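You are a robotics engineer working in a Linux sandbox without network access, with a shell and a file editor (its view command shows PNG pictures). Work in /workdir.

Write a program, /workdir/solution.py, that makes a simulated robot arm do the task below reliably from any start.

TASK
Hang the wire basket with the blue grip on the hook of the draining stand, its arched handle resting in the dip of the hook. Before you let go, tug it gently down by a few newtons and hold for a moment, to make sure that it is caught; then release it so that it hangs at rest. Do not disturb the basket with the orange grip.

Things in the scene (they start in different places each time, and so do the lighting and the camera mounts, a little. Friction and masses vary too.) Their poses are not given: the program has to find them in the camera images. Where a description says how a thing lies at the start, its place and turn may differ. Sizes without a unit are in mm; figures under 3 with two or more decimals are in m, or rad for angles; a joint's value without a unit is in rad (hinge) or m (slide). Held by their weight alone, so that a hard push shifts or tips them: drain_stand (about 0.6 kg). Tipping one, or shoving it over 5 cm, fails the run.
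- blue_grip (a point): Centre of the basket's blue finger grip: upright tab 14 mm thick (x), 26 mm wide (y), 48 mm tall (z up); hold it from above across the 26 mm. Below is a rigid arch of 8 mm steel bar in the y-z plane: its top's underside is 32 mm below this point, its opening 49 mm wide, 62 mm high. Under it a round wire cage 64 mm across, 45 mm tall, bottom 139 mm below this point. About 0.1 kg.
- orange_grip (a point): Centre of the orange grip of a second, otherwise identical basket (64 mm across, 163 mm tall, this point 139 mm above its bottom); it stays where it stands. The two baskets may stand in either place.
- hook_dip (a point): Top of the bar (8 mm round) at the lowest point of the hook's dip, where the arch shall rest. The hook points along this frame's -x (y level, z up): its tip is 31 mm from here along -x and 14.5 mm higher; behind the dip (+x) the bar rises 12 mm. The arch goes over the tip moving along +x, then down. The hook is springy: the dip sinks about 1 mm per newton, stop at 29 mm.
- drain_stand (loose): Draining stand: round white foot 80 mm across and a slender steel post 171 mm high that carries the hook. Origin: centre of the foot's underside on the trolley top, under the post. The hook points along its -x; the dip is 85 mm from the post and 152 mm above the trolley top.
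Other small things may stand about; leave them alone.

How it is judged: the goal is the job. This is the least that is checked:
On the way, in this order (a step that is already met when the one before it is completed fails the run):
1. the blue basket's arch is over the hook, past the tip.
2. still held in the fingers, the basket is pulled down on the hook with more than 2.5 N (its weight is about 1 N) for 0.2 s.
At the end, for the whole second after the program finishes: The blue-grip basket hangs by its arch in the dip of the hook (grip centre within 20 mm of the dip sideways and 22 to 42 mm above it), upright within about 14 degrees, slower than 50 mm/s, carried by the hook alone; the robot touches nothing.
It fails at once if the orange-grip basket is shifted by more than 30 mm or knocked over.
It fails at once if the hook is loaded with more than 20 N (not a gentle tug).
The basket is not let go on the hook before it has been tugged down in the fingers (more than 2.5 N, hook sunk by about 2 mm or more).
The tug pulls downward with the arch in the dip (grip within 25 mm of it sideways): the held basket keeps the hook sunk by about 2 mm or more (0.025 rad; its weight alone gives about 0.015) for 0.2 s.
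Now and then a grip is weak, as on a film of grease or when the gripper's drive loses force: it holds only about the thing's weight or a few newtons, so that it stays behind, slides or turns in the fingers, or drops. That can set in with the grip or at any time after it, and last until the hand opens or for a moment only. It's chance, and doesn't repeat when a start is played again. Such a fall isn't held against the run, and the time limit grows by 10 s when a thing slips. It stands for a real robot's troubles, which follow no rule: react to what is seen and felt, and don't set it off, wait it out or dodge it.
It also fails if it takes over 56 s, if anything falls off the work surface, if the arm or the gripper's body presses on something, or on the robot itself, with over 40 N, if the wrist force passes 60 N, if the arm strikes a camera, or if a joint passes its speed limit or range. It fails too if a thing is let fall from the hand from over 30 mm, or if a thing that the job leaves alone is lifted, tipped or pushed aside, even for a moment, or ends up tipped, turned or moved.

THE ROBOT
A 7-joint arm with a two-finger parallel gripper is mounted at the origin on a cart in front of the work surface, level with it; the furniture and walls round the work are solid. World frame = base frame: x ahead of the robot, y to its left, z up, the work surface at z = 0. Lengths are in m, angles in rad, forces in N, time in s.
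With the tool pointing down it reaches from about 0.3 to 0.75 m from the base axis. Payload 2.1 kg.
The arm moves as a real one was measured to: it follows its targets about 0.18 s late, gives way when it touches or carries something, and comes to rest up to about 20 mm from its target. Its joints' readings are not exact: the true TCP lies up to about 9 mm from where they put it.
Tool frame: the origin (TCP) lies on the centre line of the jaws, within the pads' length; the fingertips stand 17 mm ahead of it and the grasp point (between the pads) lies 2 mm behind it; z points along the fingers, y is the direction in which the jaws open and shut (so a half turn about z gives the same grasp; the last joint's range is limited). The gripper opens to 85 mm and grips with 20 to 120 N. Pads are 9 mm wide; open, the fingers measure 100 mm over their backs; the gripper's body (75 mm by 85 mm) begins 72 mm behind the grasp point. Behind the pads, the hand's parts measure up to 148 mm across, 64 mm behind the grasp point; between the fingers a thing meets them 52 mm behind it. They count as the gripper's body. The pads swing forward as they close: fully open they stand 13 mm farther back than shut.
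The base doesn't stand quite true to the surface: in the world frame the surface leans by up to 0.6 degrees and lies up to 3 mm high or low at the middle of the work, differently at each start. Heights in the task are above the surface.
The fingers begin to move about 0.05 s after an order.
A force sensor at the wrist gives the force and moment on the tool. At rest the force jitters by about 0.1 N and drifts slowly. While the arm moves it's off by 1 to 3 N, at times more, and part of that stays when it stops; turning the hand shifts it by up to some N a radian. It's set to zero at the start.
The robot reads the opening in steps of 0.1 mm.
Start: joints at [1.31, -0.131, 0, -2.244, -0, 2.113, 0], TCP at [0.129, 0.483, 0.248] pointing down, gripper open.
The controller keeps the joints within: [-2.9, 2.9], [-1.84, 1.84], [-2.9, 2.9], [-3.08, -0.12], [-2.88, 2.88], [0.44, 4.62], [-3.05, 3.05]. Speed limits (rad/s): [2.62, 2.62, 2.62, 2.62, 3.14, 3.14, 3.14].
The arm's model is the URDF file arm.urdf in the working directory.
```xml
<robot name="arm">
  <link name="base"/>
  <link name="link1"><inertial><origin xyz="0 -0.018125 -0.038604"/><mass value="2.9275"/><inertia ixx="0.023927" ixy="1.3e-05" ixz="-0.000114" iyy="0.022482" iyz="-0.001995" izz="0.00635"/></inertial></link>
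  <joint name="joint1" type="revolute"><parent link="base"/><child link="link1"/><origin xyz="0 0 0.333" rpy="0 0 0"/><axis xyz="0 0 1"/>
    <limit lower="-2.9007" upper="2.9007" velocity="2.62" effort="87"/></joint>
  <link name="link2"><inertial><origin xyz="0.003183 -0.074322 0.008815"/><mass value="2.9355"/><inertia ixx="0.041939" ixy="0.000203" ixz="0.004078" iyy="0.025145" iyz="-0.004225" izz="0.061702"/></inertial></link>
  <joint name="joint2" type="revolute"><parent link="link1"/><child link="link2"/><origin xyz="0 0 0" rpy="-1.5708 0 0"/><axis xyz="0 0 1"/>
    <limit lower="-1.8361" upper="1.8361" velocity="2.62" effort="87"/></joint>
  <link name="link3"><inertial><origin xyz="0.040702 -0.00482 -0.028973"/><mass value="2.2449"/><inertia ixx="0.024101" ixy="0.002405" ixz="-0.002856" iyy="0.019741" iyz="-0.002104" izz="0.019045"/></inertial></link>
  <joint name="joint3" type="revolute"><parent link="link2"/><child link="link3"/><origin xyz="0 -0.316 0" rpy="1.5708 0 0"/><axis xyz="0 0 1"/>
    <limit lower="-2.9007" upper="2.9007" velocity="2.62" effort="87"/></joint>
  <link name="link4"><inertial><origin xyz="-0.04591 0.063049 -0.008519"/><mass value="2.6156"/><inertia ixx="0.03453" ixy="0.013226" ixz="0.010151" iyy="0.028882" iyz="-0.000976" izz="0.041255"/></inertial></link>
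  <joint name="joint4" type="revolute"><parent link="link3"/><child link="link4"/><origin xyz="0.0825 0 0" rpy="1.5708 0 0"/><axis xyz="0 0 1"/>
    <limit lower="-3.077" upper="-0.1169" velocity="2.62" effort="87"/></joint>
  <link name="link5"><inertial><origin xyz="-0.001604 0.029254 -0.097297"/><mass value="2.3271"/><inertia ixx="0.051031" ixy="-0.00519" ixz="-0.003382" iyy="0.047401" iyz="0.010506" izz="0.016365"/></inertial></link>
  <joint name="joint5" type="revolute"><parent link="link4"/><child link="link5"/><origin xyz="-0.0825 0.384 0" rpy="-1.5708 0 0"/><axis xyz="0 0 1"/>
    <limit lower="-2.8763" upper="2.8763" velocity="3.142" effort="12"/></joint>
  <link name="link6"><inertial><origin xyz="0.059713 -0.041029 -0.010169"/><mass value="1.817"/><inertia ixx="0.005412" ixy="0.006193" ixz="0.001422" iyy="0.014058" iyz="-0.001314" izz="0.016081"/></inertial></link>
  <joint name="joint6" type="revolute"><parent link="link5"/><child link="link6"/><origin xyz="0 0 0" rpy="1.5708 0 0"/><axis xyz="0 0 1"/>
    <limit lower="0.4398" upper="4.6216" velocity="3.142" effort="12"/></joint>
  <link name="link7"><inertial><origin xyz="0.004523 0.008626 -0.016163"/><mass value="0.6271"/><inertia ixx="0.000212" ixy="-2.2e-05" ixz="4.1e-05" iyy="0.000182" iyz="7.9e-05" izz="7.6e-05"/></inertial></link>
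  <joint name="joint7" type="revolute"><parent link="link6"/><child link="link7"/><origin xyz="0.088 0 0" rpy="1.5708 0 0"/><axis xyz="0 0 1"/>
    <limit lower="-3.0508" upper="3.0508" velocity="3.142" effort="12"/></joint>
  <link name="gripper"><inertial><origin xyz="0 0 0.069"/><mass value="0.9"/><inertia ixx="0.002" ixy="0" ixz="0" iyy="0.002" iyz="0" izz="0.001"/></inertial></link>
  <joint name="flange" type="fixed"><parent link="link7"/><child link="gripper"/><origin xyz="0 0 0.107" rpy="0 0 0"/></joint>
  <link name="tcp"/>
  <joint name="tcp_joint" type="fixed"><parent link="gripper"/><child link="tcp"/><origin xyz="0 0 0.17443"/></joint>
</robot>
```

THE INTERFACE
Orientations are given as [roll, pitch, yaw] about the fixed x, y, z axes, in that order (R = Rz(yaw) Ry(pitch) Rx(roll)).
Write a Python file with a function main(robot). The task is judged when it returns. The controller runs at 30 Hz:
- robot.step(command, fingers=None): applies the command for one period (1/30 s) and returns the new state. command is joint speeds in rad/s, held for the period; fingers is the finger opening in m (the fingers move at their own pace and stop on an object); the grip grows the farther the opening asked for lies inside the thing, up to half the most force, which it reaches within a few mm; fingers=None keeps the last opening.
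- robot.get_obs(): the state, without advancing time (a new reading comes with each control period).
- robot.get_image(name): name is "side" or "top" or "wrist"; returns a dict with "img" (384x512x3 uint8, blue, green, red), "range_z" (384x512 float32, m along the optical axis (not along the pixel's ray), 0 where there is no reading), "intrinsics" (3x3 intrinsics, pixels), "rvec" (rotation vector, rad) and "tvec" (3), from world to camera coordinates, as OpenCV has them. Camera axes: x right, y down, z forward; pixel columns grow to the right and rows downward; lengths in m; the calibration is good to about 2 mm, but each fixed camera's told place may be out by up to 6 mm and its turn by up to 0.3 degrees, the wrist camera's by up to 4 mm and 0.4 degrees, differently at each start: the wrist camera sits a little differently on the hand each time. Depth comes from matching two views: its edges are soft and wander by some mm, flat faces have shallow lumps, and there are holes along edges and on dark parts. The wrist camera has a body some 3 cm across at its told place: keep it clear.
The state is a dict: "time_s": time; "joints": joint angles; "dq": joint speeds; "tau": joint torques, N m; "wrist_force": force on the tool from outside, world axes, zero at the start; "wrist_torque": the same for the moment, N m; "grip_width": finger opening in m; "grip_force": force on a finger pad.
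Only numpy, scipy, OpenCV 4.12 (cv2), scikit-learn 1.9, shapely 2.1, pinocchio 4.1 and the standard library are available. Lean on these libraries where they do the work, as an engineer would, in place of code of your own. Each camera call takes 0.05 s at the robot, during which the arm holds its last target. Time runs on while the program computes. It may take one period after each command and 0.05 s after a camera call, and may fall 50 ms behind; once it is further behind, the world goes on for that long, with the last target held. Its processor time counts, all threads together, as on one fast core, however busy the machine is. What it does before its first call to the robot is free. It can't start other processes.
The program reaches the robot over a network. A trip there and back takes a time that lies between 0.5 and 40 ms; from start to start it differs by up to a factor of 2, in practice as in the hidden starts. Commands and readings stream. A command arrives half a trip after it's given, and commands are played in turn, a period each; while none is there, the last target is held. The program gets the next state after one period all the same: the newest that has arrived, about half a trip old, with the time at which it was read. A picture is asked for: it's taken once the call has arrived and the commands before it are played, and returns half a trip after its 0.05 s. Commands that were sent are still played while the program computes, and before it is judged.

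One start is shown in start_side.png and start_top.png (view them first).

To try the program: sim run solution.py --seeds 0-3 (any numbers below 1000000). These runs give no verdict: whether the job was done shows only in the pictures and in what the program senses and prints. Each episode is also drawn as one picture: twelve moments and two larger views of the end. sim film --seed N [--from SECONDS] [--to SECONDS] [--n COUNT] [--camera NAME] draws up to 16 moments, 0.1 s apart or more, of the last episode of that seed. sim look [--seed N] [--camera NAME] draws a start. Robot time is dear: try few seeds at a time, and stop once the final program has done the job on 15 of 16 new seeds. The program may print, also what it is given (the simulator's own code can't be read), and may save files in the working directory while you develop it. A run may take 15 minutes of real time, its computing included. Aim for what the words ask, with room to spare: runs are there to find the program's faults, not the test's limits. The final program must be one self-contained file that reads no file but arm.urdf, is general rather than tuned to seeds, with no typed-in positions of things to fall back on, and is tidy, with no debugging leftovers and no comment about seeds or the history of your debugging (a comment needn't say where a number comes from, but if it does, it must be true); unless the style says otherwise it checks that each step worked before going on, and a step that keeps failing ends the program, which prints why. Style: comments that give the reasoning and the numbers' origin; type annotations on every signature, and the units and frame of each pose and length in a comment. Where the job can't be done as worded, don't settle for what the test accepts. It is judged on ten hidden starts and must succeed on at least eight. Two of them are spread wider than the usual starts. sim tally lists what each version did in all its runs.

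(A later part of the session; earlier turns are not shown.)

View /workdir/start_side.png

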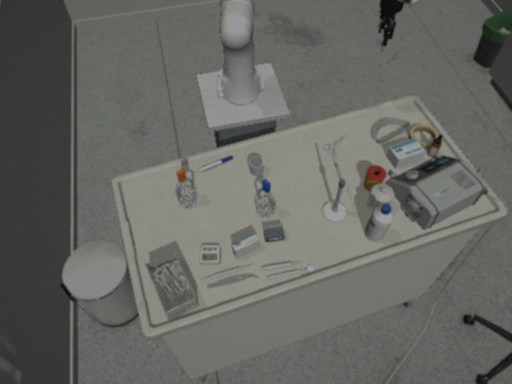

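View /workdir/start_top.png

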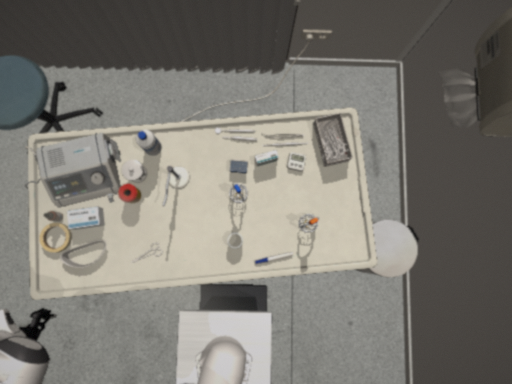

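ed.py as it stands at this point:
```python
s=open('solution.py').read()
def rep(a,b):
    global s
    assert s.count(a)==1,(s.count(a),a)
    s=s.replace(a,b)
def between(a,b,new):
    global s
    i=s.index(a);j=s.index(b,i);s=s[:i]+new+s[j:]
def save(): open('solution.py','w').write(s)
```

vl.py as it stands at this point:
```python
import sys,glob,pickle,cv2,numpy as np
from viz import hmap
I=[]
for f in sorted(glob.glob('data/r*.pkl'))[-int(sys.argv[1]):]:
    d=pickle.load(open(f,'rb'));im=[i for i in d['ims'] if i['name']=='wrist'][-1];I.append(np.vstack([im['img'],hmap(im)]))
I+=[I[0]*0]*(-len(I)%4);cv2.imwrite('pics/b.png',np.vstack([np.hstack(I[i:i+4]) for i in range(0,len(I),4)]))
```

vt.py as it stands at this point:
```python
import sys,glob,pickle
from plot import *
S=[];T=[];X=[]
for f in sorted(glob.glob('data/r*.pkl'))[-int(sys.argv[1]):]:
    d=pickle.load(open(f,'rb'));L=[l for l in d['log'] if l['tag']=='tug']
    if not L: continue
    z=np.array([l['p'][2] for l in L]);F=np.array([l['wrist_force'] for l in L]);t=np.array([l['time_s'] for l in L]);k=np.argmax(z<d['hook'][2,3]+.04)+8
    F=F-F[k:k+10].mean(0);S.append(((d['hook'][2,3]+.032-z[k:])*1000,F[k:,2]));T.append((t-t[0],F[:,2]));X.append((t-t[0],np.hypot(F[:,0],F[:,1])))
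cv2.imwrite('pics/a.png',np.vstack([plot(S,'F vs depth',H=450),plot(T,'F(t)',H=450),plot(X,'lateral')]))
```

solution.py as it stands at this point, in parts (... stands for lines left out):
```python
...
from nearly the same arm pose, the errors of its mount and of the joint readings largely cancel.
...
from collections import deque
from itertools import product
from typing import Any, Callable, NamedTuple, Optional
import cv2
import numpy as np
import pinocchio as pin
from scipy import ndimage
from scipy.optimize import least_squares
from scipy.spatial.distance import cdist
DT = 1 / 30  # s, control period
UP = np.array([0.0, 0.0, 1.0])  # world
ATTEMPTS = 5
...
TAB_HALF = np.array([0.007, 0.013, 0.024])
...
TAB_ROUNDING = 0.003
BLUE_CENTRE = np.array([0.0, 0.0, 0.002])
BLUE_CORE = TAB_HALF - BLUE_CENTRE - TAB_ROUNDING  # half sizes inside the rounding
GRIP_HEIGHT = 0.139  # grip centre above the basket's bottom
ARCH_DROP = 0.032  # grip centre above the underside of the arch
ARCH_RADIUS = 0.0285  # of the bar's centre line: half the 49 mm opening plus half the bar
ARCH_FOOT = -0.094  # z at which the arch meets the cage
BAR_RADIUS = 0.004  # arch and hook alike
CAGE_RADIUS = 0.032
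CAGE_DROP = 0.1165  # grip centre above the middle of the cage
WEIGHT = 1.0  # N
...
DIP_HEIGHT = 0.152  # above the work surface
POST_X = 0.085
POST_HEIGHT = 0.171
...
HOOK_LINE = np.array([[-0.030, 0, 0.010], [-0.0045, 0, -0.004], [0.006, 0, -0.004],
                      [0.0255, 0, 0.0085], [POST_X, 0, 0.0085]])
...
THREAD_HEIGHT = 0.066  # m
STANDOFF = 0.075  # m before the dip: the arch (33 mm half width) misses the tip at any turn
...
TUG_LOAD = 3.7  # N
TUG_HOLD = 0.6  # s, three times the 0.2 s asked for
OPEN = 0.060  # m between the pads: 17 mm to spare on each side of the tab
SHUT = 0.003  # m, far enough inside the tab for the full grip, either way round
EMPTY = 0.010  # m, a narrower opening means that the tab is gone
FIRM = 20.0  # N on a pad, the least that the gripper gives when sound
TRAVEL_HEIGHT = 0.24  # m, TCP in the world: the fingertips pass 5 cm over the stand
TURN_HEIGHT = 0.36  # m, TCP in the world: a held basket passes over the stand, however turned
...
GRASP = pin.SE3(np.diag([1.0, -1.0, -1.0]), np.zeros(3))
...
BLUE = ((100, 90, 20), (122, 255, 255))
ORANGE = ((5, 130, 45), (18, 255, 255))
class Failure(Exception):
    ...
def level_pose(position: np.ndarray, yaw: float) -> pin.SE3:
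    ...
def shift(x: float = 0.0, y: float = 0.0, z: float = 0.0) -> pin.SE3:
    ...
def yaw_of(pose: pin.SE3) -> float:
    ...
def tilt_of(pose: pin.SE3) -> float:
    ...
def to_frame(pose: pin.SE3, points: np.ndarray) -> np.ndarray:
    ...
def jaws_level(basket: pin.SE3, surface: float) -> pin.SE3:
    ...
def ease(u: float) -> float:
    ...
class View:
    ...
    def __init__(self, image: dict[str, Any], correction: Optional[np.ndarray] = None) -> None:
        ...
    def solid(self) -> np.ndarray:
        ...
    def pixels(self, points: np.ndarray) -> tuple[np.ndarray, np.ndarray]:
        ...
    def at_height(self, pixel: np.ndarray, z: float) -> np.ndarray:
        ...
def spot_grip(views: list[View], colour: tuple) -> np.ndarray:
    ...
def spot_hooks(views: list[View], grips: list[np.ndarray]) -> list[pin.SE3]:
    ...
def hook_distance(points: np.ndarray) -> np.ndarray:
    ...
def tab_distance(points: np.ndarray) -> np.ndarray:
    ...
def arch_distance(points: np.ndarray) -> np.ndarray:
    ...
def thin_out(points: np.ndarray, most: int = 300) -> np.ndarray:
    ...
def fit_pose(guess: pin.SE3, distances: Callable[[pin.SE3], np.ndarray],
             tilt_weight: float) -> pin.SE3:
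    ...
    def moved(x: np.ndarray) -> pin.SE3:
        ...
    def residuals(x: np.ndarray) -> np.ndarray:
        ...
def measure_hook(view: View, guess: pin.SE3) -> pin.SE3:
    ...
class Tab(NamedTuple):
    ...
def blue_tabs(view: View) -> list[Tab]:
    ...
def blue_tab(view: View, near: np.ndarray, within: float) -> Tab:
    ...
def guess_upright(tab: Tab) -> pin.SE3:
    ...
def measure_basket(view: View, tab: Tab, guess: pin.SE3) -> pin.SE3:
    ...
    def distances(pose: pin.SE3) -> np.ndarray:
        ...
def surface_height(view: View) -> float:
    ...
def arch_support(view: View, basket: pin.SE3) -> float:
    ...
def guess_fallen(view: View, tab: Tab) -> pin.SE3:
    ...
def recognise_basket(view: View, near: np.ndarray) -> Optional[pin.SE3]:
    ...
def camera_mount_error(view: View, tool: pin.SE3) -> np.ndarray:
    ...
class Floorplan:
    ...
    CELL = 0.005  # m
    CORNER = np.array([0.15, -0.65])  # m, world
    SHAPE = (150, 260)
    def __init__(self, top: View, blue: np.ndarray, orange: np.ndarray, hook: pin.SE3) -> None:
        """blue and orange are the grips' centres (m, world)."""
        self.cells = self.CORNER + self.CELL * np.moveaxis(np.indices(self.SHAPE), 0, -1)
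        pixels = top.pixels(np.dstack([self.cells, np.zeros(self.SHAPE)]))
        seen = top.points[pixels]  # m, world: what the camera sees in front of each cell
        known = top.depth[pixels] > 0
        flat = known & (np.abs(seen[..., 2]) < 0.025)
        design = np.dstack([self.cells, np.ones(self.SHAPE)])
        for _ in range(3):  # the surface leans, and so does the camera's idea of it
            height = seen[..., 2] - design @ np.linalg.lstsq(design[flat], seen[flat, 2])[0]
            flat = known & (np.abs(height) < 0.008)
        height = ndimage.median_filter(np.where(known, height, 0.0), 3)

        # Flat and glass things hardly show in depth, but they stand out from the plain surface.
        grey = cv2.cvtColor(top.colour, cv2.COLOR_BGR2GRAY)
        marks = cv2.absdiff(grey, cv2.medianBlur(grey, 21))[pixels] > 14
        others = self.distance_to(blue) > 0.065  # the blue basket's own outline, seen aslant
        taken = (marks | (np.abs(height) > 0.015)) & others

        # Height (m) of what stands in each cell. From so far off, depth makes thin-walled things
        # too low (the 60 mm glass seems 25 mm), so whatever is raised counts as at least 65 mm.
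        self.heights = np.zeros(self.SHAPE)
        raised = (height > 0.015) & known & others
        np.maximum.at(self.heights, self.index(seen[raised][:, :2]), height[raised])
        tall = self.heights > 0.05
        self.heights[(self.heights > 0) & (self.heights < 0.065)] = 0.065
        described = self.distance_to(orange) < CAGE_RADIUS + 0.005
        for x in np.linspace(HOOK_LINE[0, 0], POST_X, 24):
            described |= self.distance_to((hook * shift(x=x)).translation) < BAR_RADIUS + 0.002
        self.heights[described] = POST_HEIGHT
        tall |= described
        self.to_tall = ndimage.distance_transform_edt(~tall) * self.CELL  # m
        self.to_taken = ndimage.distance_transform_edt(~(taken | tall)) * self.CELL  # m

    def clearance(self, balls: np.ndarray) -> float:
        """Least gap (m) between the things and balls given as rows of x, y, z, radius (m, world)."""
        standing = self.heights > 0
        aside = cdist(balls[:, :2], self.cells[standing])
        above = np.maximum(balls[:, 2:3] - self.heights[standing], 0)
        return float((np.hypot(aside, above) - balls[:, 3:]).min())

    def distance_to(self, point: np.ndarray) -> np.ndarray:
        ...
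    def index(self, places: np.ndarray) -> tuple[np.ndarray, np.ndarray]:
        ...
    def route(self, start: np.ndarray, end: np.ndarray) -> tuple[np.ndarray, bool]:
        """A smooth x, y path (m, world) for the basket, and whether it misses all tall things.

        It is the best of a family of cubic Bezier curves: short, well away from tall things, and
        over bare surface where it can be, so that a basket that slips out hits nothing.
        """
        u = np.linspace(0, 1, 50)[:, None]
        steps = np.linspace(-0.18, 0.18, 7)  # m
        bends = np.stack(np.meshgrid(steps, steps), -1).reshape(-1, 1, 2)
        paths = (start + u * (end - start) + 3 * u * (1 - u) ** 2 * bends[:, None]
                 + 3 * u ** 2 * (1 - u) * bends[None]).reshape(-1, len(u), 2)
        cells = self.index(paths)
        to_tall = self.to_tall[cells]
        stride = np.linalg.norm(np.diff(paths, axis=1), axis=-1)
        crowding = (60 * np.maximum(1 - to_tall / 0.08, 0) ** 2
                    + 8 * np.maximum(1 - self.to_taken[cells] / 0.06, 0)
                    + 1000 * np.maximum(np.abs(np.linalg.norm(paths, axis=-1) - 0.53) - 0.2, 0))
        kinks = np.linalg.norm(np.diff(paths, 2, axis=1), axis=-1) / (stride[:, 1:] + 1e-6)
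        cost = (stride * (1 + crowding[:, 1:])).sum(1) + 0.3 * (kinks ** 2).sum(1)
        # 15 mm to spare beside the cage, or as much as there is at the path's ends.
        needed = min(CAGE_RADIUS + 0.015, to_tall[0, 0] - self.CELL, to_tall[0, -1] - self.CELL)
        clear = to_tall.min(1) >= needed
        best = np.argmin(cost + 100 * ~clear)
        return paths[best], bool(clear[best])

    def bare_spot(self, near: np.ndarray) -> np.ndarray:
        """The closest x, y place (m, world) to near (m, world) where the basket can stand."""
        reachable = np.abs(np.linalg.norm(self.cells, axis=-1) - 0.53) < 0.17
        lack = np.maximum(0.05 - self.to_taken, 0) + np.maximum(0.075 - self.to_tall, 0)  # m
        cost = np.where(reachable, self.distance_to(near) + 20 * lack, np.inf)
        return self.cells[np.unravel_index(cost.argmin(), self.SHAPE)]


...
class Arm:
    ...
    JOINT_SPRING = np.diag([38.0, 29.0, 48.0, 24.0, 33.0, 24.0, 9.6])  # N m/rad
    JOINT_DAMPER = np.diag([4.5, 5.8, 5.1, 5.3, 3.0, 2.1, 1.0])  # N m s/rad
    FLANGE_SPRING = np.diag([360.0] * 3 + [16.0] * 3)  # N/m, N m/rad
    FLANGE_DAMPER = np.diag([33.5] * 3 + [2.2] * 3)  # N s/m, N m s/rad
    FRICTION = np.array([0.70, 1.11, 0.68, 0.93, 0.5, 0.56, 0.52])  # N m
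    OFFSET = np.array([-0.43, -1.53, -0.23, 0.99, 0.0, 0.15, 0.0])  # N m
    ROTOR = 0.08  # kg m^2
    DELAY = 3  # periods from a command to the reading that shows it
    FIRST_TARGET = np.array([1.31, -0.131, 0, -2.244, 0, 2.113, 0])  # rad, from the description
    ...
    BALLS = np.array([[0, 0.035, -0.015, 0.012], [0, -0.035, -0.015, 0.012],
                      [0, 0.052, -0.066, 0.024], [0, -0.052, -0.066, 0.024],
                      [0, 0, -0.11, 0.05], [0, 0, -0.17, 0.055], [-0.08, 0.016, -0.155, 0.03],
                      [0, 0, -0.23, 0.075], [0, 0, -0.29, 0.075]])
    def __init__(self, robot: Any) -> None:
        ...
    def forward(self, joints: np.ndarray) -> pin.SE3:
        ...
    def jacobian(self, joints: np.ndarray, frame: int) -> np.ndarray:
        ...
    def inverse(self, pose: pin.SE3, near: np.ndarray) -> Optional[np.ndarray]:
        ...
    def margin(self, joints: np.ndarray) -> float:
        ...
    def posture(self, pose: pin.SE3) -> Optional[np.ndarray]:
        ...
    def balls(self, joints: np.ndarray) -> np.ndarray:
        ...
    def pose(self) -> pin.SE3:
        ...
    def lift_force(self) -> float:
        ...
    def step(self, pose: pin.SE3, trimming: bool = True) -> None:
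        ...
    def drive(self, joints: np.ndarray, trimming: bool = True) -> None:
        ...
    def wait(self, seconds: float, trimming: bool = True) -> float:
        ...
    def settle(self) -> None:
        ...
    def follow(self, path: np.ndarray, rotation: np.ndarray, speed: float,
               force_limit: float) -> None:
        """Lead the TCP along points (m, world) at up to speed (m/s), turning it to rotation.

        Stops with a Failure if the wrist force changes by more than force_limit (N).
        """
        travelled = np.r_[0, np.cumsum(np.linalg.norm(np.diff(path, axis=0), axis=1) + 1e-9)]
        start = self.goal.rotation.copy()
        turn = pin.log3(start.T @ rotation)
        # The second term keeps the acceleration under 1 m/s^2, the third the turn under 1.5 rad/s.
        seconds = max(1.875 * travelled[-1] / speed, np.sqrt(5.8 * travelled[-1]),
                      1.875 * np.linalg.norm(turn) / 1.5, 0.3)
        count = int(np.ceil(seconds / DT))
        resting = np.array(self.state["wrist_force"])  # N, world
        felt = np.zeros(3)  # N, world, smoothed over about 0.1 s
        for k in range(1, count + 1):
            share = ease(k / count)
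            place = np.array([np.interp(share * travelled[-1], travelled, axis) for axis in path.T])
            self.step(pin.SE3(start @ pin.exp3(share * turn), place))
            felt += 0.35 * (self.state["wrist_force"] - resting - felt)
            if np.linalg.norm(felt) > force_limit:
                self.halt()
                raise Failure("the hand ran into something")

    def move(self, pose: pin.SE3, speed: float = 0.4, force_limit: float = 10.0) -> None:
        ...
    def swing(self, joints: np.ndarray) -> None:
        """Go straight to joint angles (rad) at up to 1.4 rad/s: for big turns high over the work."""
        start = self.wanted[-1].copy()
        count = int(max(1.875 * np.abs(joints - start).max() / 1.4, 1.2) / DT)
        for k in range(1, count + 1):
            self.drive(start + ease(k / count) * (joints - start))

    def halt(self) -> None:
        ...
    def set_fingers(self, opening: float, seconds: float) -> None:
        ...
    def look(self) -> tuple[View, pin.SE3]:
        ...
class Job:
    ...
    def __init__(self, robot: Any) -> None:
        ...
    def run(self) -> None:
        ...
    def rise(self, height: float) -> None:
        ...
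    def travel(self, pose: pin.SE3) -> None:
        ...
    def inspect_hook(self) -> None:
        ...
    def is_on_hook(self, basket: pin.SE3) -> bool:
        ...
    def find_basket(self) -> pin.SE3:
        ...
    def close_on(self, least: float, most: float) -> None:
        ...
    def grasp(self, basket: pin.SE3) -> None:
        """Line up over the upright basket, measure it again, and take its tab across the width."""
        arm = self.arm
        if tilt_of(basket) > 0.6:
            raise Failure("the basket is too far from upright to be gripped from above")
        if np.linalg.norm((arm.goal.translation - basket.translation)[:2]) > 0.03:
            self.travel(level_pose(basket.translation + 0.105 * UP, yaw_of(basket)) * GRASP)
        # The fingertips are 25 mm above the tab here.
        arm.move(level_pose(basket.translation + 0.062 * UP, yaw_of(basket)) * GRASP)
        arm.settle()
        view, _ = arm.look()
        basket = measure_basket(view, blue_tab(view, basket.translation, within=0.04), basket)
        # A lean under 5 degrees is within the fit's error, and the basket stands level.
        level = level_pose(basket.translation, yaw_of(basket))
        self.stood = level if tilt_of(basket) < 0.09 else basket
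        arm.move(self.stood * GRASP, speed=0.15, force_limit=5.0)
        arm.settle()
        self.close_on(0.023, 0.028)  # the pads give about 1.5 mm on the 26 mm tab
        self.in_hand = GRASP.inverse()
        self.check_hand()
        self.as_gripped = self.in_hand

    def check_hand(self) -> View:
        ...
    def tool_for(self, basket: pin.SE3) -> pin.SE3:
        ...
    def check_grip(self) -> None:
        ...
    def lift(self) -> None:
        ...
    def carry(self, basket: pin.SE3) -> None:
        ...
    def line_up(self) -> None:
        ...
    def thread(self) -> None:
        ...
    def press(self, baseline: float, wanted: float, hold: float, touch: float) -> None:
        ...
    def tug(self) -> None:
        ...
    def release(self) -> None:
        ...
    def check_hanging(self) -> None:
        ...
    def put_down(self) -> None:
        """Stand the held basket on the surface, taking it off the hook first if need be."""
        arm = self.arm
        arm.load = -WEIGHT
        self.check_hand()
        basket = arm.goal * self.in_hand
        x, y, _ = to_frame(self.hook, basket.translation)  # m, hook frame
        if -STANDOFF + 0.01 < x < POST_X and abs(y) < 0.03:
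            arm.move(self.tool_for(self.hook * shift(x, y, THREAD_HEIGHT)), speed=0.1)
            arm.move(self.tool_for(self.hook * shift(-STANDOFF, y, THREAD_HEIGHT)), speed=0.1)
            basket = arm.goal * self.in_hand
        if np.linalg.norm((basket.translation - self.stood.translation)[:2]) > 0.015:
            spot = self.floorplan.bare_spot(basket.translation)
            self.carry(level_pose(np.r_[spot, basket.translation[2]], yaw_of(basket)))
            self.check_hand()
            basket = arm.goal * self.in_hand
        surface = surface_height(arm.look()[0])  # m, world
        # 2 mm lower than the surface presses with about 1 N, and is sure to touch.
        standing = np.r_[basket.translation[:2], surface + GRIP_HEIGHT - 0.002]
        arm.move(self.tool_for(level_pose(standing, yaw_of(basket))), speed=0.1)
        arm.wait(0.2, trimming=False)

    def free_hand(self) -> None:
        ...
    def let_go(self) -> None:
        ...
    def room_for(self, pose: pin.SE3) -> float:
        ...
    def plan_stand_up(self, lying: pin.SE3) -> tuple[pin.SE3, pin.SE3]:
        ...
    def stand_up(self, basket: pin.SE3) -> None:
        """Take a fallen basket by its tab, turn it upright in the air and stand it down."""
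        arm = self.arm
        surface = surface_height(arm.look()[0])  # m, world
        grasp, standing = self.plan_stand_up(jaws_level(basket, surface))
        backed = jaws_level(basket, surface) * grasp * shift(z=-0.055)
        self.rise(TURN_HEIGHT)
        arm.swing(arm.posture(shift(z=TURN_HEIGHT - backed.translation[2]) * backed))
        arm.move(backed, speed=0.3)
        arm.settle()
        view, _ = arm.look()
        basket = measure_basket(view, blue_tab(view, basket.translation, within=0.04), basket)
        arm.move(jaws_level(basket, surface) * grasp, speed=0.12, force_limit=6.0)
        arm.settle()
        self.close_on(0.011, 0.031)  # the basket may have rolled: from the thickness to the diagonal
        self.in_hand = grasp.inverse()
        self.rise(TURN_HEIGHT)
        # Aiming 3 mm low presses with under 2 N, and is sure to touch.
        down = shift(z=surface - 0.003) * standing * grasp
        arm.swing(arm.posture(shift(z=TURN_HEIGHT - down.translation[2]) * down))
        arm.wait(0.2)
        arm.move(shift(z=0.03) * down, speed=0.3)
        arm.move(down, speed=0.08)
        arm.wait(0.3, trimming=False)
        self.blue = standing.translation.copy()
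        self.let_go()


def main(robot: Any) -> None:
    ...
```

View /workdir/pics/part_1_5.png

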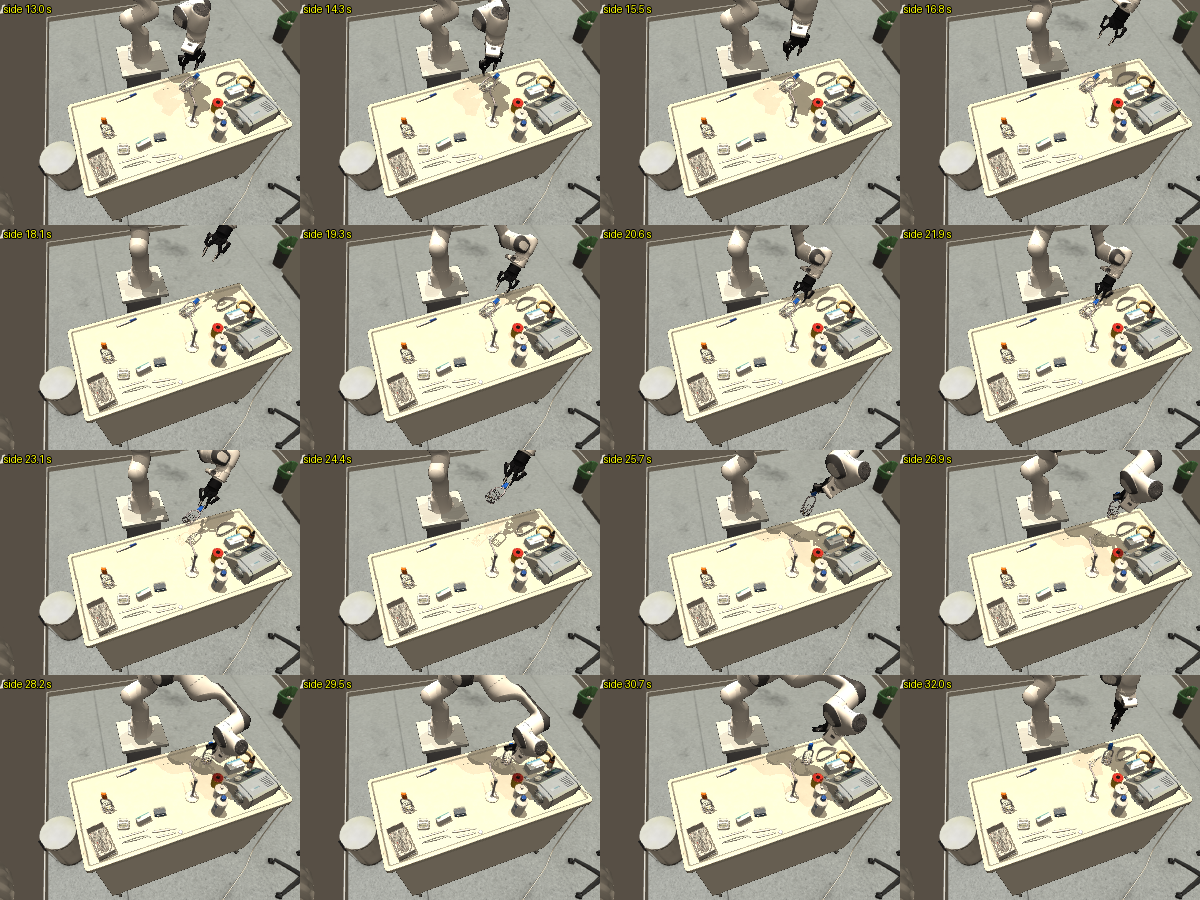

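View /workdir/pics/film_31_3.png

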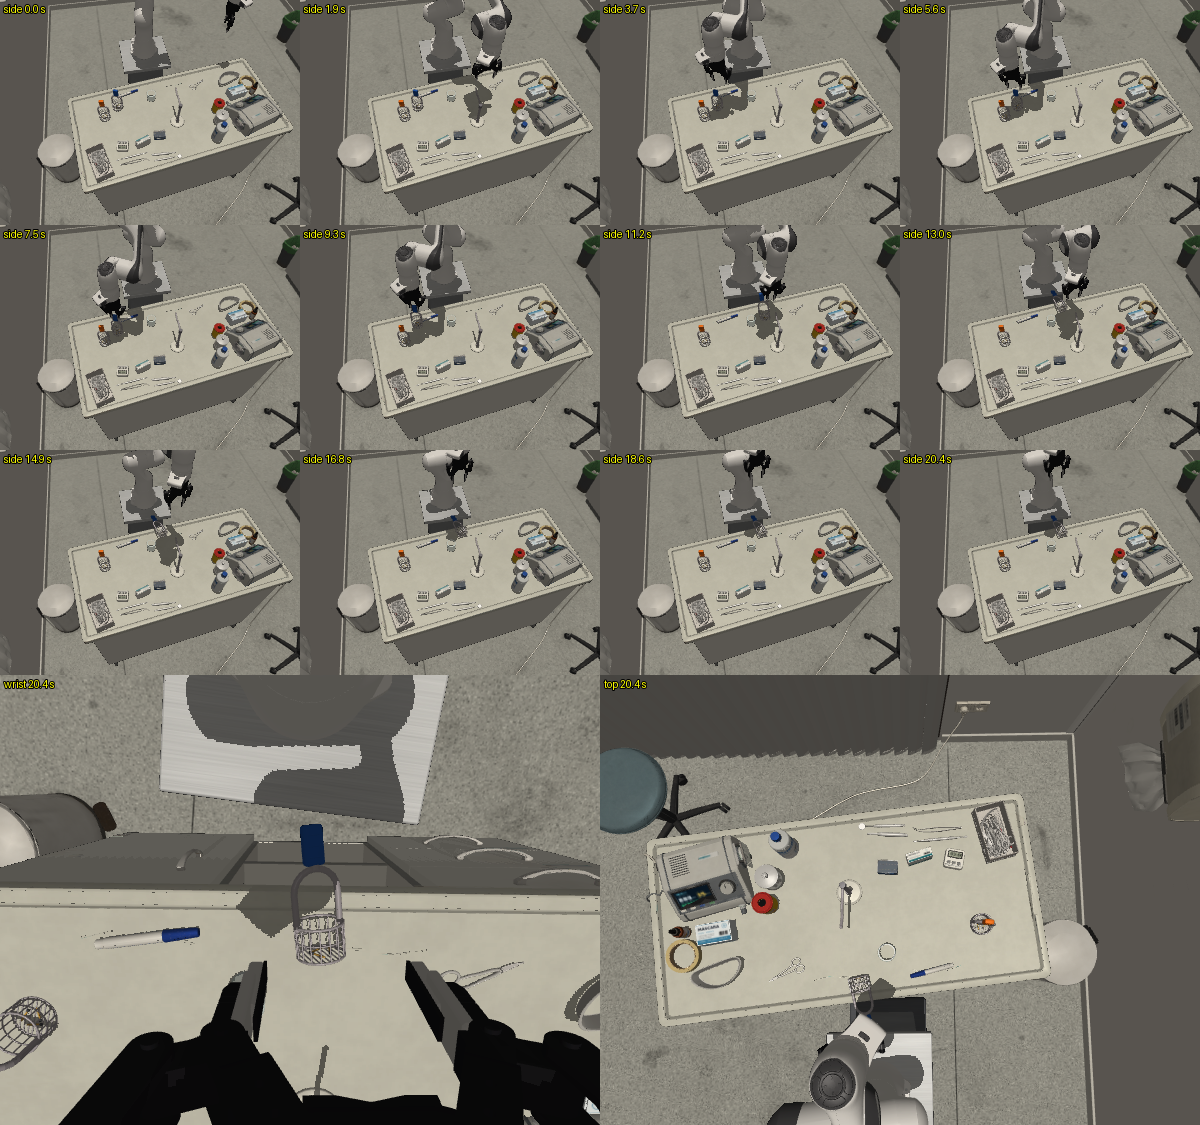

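```bash
cd /workdir; python3 - <<'E'
from ed import *
rep("        self.to_tall = nd","""        # The hand shades a little of the floor from the camera, but none of the surface's edge.
        surface = ndimage.binary_opening(ndimage.binary_fill_holes(flat), iterations=2)
        self.to_edge = ndimage.distance_transform_edt(surface) * self.CELL  # m
        self.to_tall = nd""".replace("        # The hand shades a little of the floor from the camera, but none of the surface's edge.\n","").replace("ndimage.binary_opening(ndimage.binary_fill_holes(flat), iterations=2)","ndimage.binary_closing(np.pad(known & (height > -0.02), 2), iterations=2)[2:-2, 2:-2]"))
rep("        surface = ndimage.binary_closing(np.pad(known & (height > -0.02), 2), iterations=2)[2:-2, 2:-2]\n","        surface = height > -0.02  # beyond the edge the camera sees the floor\n")
rep("                    + 1000 *","                    + 25 * np.maximum(1 - self.to_edge[cells] / 0.15, 0)\n                    + 1000 *")
rep("over bare surface where it can be, so that a basket that slips out hits nothing.","where it can be over bare surface and off the edge, in case the basket slips out.")
rep("0.3 * (kinks ** 2).sum(1)","1.0 * (kinks ** 2).sum(1)")
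rep("+ np.maximum(0.075 - self.to_tall, 0)  # m","+ np.maximum(0.075 - self.to_tall, 0)  # m\n        lack += np.maximum(0.09 - self.to_edge, 0)")
rep("at up to 1.4 rad/s","at up to 1.2 rad/s");rep(".max() / 1.4, 1.2)",".max() / 1.2, 1.5)")
rep("arm.move(down, speed=0.08)","arm.move(down, speed=0.05)")
rep('''        count = int(np.ceil(seconds / DT))
''','''        if len(path) > 2:  # a bend, too, is taken at under 1 m/s^2, were it at the fastest point
            ahead = np.gradient(path, travelled, axis=0)
            curvature = np.linalg.norm(np.gradient(ahead, travelled, axis=0), axis=1).max()  # 1/m
            seconds = max(seconds, 1.875 * travelled[-1] * np.sqrt(min(curvature, 100.0)))
        count = int(np.ceil(seconds / DT))
''')
save()
E
cat > off6.py <<'E'
from solution import *
import glob,pickle,time
class R:
    def __init__(s,d):s.d=d
    def get_obs(s):return s.d['ims'][0]['obs']
    def get_image(s,n):return [i for i in s.d['ims'] if i['name']==n][0]
out=[];seen=set()
F=sorted(glob.glob('data/r*.pkl'))
for f in ['data/r1799218038020705992.pkl']+F:
    d=pickle.load(open(f,'rb'));j=Job(R(d));k=tuple(j.blue.round(1))+tuple(j.hook.translation.round(2))
    if k in seen: continue
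    seen.add(k);fp=j.floorplan;p,c=fp.route(j.blue[:2],(j.hook*shift(x=-STANDOFF)).translation[:2])
    im=np.full(fp.SHAPE+(3,),255,np.uint8);im[fp.to_taken==0]=180;im[fp.heights>0]=(200,100,0);im[fp.to_tall==0]=0;im[fp.to_edge==0]=(0,180,220);im[fp.index(p)]=(0,0,255)
    if not out: im[fp.index(np.array([l['goal'][:2] for l in d['log'] if l['tag']=='carry' and l['time_s']>30]))]=(0,160,0);print([(round(l['time_s'],2),l['goal'][:2].round(3).tolist()) for l in d['log'] if 38.3<l['time_s']<38.9])
    t=np.r_[0,np.cumsum(np.linalg.norm(np.diff(p,axis=0),axis=1))];cu=np.linalg.norm(np.gradient(np.gradient(p,t,axis=0),t,axis=0),axis=1).max()
    print(c,t[-1].round(2),cu.round(),fp.to_tall[fp.index(p)].min().round(3));out.append(im[::-1,::-1])
out=out[:16];out+=[out[0]*0]*(-len(out)%4)
cv2.imwrite('pics/a.png',cv2.resize(np.vstack([np.hstack(out[i:i+4]) for i in range(0,len(out),4)]),None,fx=1.9,fy=1.9,interpolation=0))
E
python3 off6.py
```

View /workdir/pics/a.png

```text
[(38.32, [0.406, 0.328]), (38.35, [0.411, 0.324]), (38.38, [0.417, 0.319]), (38.42, [0.422, 0.314]), (38.45, [0.426, 0.307]), (38.48, [0.429, 0.3]), (38.52, [0.431, 0.292]), (38.55, [0.432, 0.284]), (38.58, [0.43, 0.276]), (38.62, [0.428, 0.268]), (38.65, [0.426, 0.26]), (38.68, [0.423, 0.253]), (38.72, [0.42, 0.245]), (38.75, [0.417, 0.238]), (38.78, [0.415, 0.23]), (38.82, [0.414, 0.223]), (38.85, [0.413, 0.216]), (38.88, [0.414, 0.209])]
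True 0.32 12.0 0.04
True 0.27 5.0 0.04
True 0.41 5.0 0.04
True 0.42 8.0 0.041
True 0.38 27.0 0.04
True 0.38 28.0 0.04
True 0.58 14.0 0.041
True 0.35 19.0 0.041
True 0.23 13.0 0.041
True 0.47 12.0 0.038
True 0.38 19.0 0.041
True 0.44 26.0 0.045
True 0.22 38.0 0.041
True 0.44 18.0 0.041
True 0.24 9.0 0.04
True 0.48 8.0 0.038
True 0.5 11.0 0.041
```

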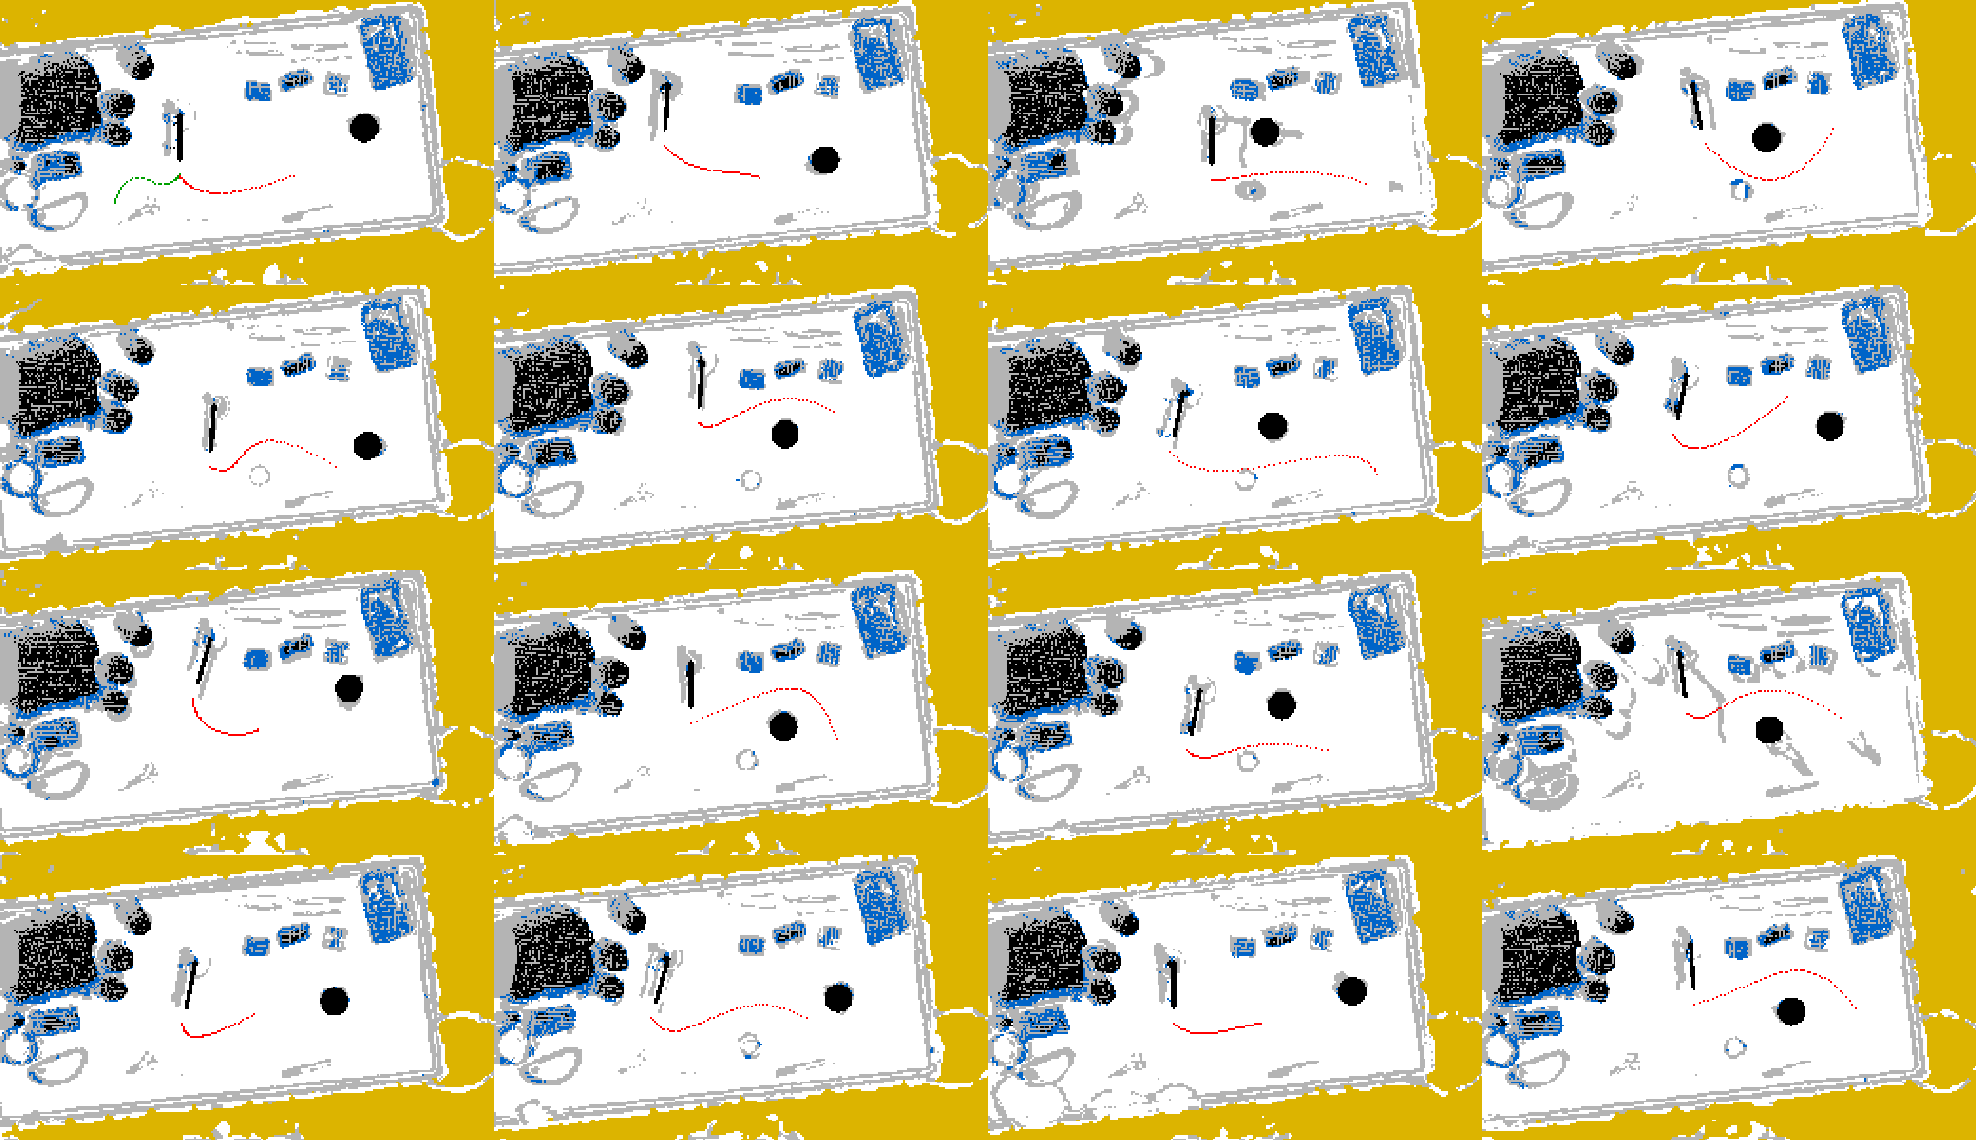

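```bash
cd /workdir; python3 - <<'E'
from ed import *
between("        # 15 mm to spare beside the cage","        best = np.argmin(cost",'''        # 15 mm to spare beside the cage, except close to an end that has less.
        needed = CAGE_RADIUS + 0.015  # m
        for k in (0, -1):
            away = np.linalg.norm(paths - paths[0, k], axis=-1)  # m
            needed = np.minimum(needed, to_tall[0, k] - self.CELL + 0.2 * away)
        clear = np.all(to_tall >= needed, axis=1)
''')
rep("    def clearance(",'''    def add_close_look(self, view: View, basket: pin.SE3) -> None:
        """Enter what a wrist picture shows standing, which includes glass, but not the basket."""
        points = view.points[view.solid() & (view.depth > 0.21)]  # the fingers are nearer
        local = to_frame(basket, points)
        own = (np.hypot(local[:, 0], local[:, 1]) < 0.05) & (np.abs(local[:, 2] + 0.06) < 0.1)
        height = points[:, 2] - surface_height(view)  # m
        raised = (height > 0.018) & ~own
        np.maximum.at(self.heights, self.index(points[raised, :2]), height[raised])

    def clearance(''')
rep('''        surface = surface_height(arm.look()[0])  # m, world
        grasp, standing''','''        view, _ = arm.look()
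        surface = surface_height(view)  # m, world
        self.floorplan.add_close_look(view, basket)
        grasp, standing''')
rep('''From so far off, depth makes thin-walled things
        # too low (the 60 mm glass seems 25 mm), so whatever is raised counts as at least 65 mm.''','''From so far off, depth makes thin-walled things
        # too low, so whatever is raised counts as at least 65 mm, a little over the glass beaker.''')
save()
from solution import *
import pickle,glob
for f in sorted(glob.glob('data/r*.pkl'))[:12]:
    d=pickle.load(open(f,'rb'));h=[]
    for im in d['ims']:
        if im['name']!='wrist':continue
        v=View(im);P=v.points[v.depth>.21];P=P[np.hypot(P[:,0]-.41,P[:,1]+.03)<.04]
        if len(P)>2000:h.append(round(np.percentile(P[:,2],99.5)-surface_height(v),3))
    print(h[:5])
E
cat > inj_weak.py <<'E'
ST=dict(on=False,done=False,f=0.0252,n=0)
def inject(s,f):
    o=s.get_obs();tag=REC.get('tag')
    if ST['done']: return f
    if tag==TAG: ST['n']+=1
    if not ST['on'] and ST['n']>START: ST['on']=True;ST['k']=0;print('INJECT',TAG,o['time_s'])
    if ST['on']:
        ST['k']+=1
        if f>0.0262 or ST['k']>LEN: ST['done']=True;return f
        if FORCE is None: return 0.028
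        ST['f']+=np.clip((o['grip_force']-FORCE)*6e-6,-1e-5,1e-4);return ST['f']
    return f
E
mk(){ (cat solution.py harness.py; echo "TAG,START,LEN,FORCE=$2"; cat inj_weak.py) > $1.py; }
mk devA "'tug',5,9999,0.9"; mk devB "'tug',3,6,None"; mk devC "'carry',60,2,None"; mk devD "'lift',1,9999,None"
for p in "A 17" "B 18" "C 19" "D 20"; do set -- $p; sim run dev$1.py --seeds $2 | grep -v "printed\|drawn"; done
```

```text
[np.float32(0.019), np.float32(0.161), np.float32(0.157), np.float32(0.04), np.float32(0.056)]
[np.float32(0.049), np.float32(0.05), np.float32(0.05), np.float32(0.049), np.float32(0.049)]
[np.float32(0.05)]
[np.float32(0.049), np.float32(0.047), np.float32(0.048), np.float32(0.04), np.float32(0.047)]
[np.float32(-0.0), np.float32(0.001), np.float32(0.135), np.float32(0.039), np.float32(0.043)]
[np.float32(0.05), np.float32(0.049), np.float32(0.05)]
[np.float32(0.051), np.float32(0.049), np.float32(0.05), np.float32(0.049)]
[np.float32(0.048), np.float32(0.023)]
[]
[np.float32(0.048), np.float32(0.023), np.float32(0.049), np.float32(0.048), np.float32(0.048)]
[np.float32(0.049), np.float32(0.048), np.float32(0.021), np.float32(0.051)]
[np.float32(0.05), np.float32(0.049), np.float32(0.051), np.float32(0.051), np.float32(0.05)]
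seed 17: ran (27.81 s, 0.17 s of it while the program computed)
  peaks (forces smoothed over 0.04 s; joint_speed as a share of its limit): {'wrist_N': 2.86, 'joint_speed': 0.5}
    INJECT tug 14.8083
    The basket hangs: grip 0.7 mm beside and 30.1 mm above the dip, leaning 2.4 degrees.
    hook [0.465 0.054 0.161] -0.24 stood [ 0.553 -0.301  0.146] -0.04 mount [ 2.3 -1.2  0. ]
    inspect_hook 2.5 | find_basket 4.2 | grasp 7.5 [-0.5, 0.2, -0.6, -0.1, -0.9, 0.4] | lift 8.2 | carry 12.6 | line_up 13.0 | thread 14.6 | tug 23.5 [-0.4, 0.2, -0.4, 0.1, -0.7, 0.4] | release 25.9 | check_hanging 26.4
    tug peak [-0.16  0.21  3.65] min grip force 0.11064002173952758
    data/r1799218299029373256.pkl
1 run
seed 18: ran (37.93 s, 0.08 s of it while the program computed)
  peaks (forces smoothed over 0.04 s; joint_speed as a share of its limit): {'wrist_N': 6.59, 'joint_speed': 0.5}
    INJECT tug 13.6917
    Attempt 1, at 14.1 s: the hand ran into something.
    The basket hangs: grip 1.1 mm beside and 30.1 mm above the dip, leaning 1.9 degrees.
    hook [0.461 0.07  0.16 ] 0.25 stood [0.349 0.1   0.145] 0.23 mount [-2.7 -0.1  0. ]
    inspect_hook 2.3 | find_basket 3.9 | grasp 7.3 [-0.4, 0.4, -0.4, -0.6, -1.1, 0.3] | lift 8.0 | carry 11.6 | line_up 11.9 | thread 13.5 | tug 14.1 [-0.6, 0.2, -0.4, -0.2, -1.1, 0.1] | carry 17.6 | put_down 19.5 [0.6, -0.3, -32.4, -0.5, -1.9, 0.2] | free_hand 20.6 | find_basket 21.1 | grasp 24.3 [-1.2, 0.3, -0.7, -0.6, -1.8, -0.1] | lift 25.0 | carry 26.6 | line_up 26.9 | thread 28.5 | tug 33.8 [-1.2, 0.3, -0.8, -0.3, -1.5, 0.0] | release 36.0 | check_hanging 36.5
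    tug peak [-0.12  0.09  3.61] min grip force 0.0
    data/r1799218449069587367.pkl
1 run
seed 19: ran (32.31 s, 0.06 s of it while the program computed)
  peaks (forces smoothed over 0.04 s; joint_speed as a share of its limit): {'wrist_N': 10.74, 'joint_speed': 0.51}
    INJECT carry 9.8917
    Attempt 1, at 10.6 s: the basket slid 36 mm and turned 2 degrees in the fingers.
    The basket hangs: grip 1.3 mm beside and 30.3 mm above the dip, leaning 1.7 degrees.
    hook [0.518 0.111 0.156] -0.04 stood [0.405 0.117 0.142] -0.05 mount [-1.3 -2.4  0. ]
    inspect_hook 2.4 | find_basket 3.8 | grasp 7.1 [-0.4, 0.2, -0.2, 0.0, -0.9, 0.3] | lift 7.8 | carry 10.6 | line_up 10.6 | carry 12.2 | put_down 13.4 [0.2, 0.2, -35.9, 0.4, -0.6, -0.9] | free_hand 14.6 | find_basket 15.1 | grasp 18.4 [-1.3, 0.2, -0.6, 0.3, -1.2, -0.0] | lift 19.2 | carry 20.9 | line_up 21.2 | thread 22.8 | tug 28.2 [-1.2, 0.1, -0.6, 0.2, -1.2, -0.0] | release 30.4 | check_hanging 30.9
    tug peak [-0.13  0.18  3.89] min grip force 0.0
    data/r1799218554484934381.pkl
1 run
seed 20: ran (33.38 s, 0.17 s of it while the program computed)
  peaks (forces smoothed over 0.04 s; joint_speed as a share of its limit): {'wrist_N': 2.75, 'joint_speed': 0.48}
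    INJECT lift 7.6833
    Attempt 1, at 8.5 s: the basket slid 16 mm and turned 1 degrees in the fingers.
    The basket hangs: grip 0.9 mm beside and 30.7 mm above the dip, leaning 1.5 degrees.
    hook [0.476 0.159 0.156] -0.08 stood [ 0.573 -0.261  0.147] -1.18 mount [-0.2 -0.8  0. ]
    inspect_hook 2.2 | find_basket 4.1 | grasp 7.6 [-2.0, 0.7, -0.1, -0.2, -2.1, -0.2] | lift 8.5 | put_down 9.2 [-1.3, 0.4, -16.3, 0.1, -2.2, 0.3] | free_hand 10.4 | find_basket 11.9 | grasp 15.4 [-1.4, 0.7, -0.5, -0.4, -1.9, 0.4] | lift 16.1 | carry 22.0 | line_up 22.4 | thread 23.9 | tug 29.3 [-1.4, 0.7, -0.5, -0.1, -2.2, -0.1] | release 31.5 | check_hanging 31.9
    tug peak [-0.14  0.4   3.72] min grip force 0.0
    data/r1799218653276280055.pkl
1 run
```

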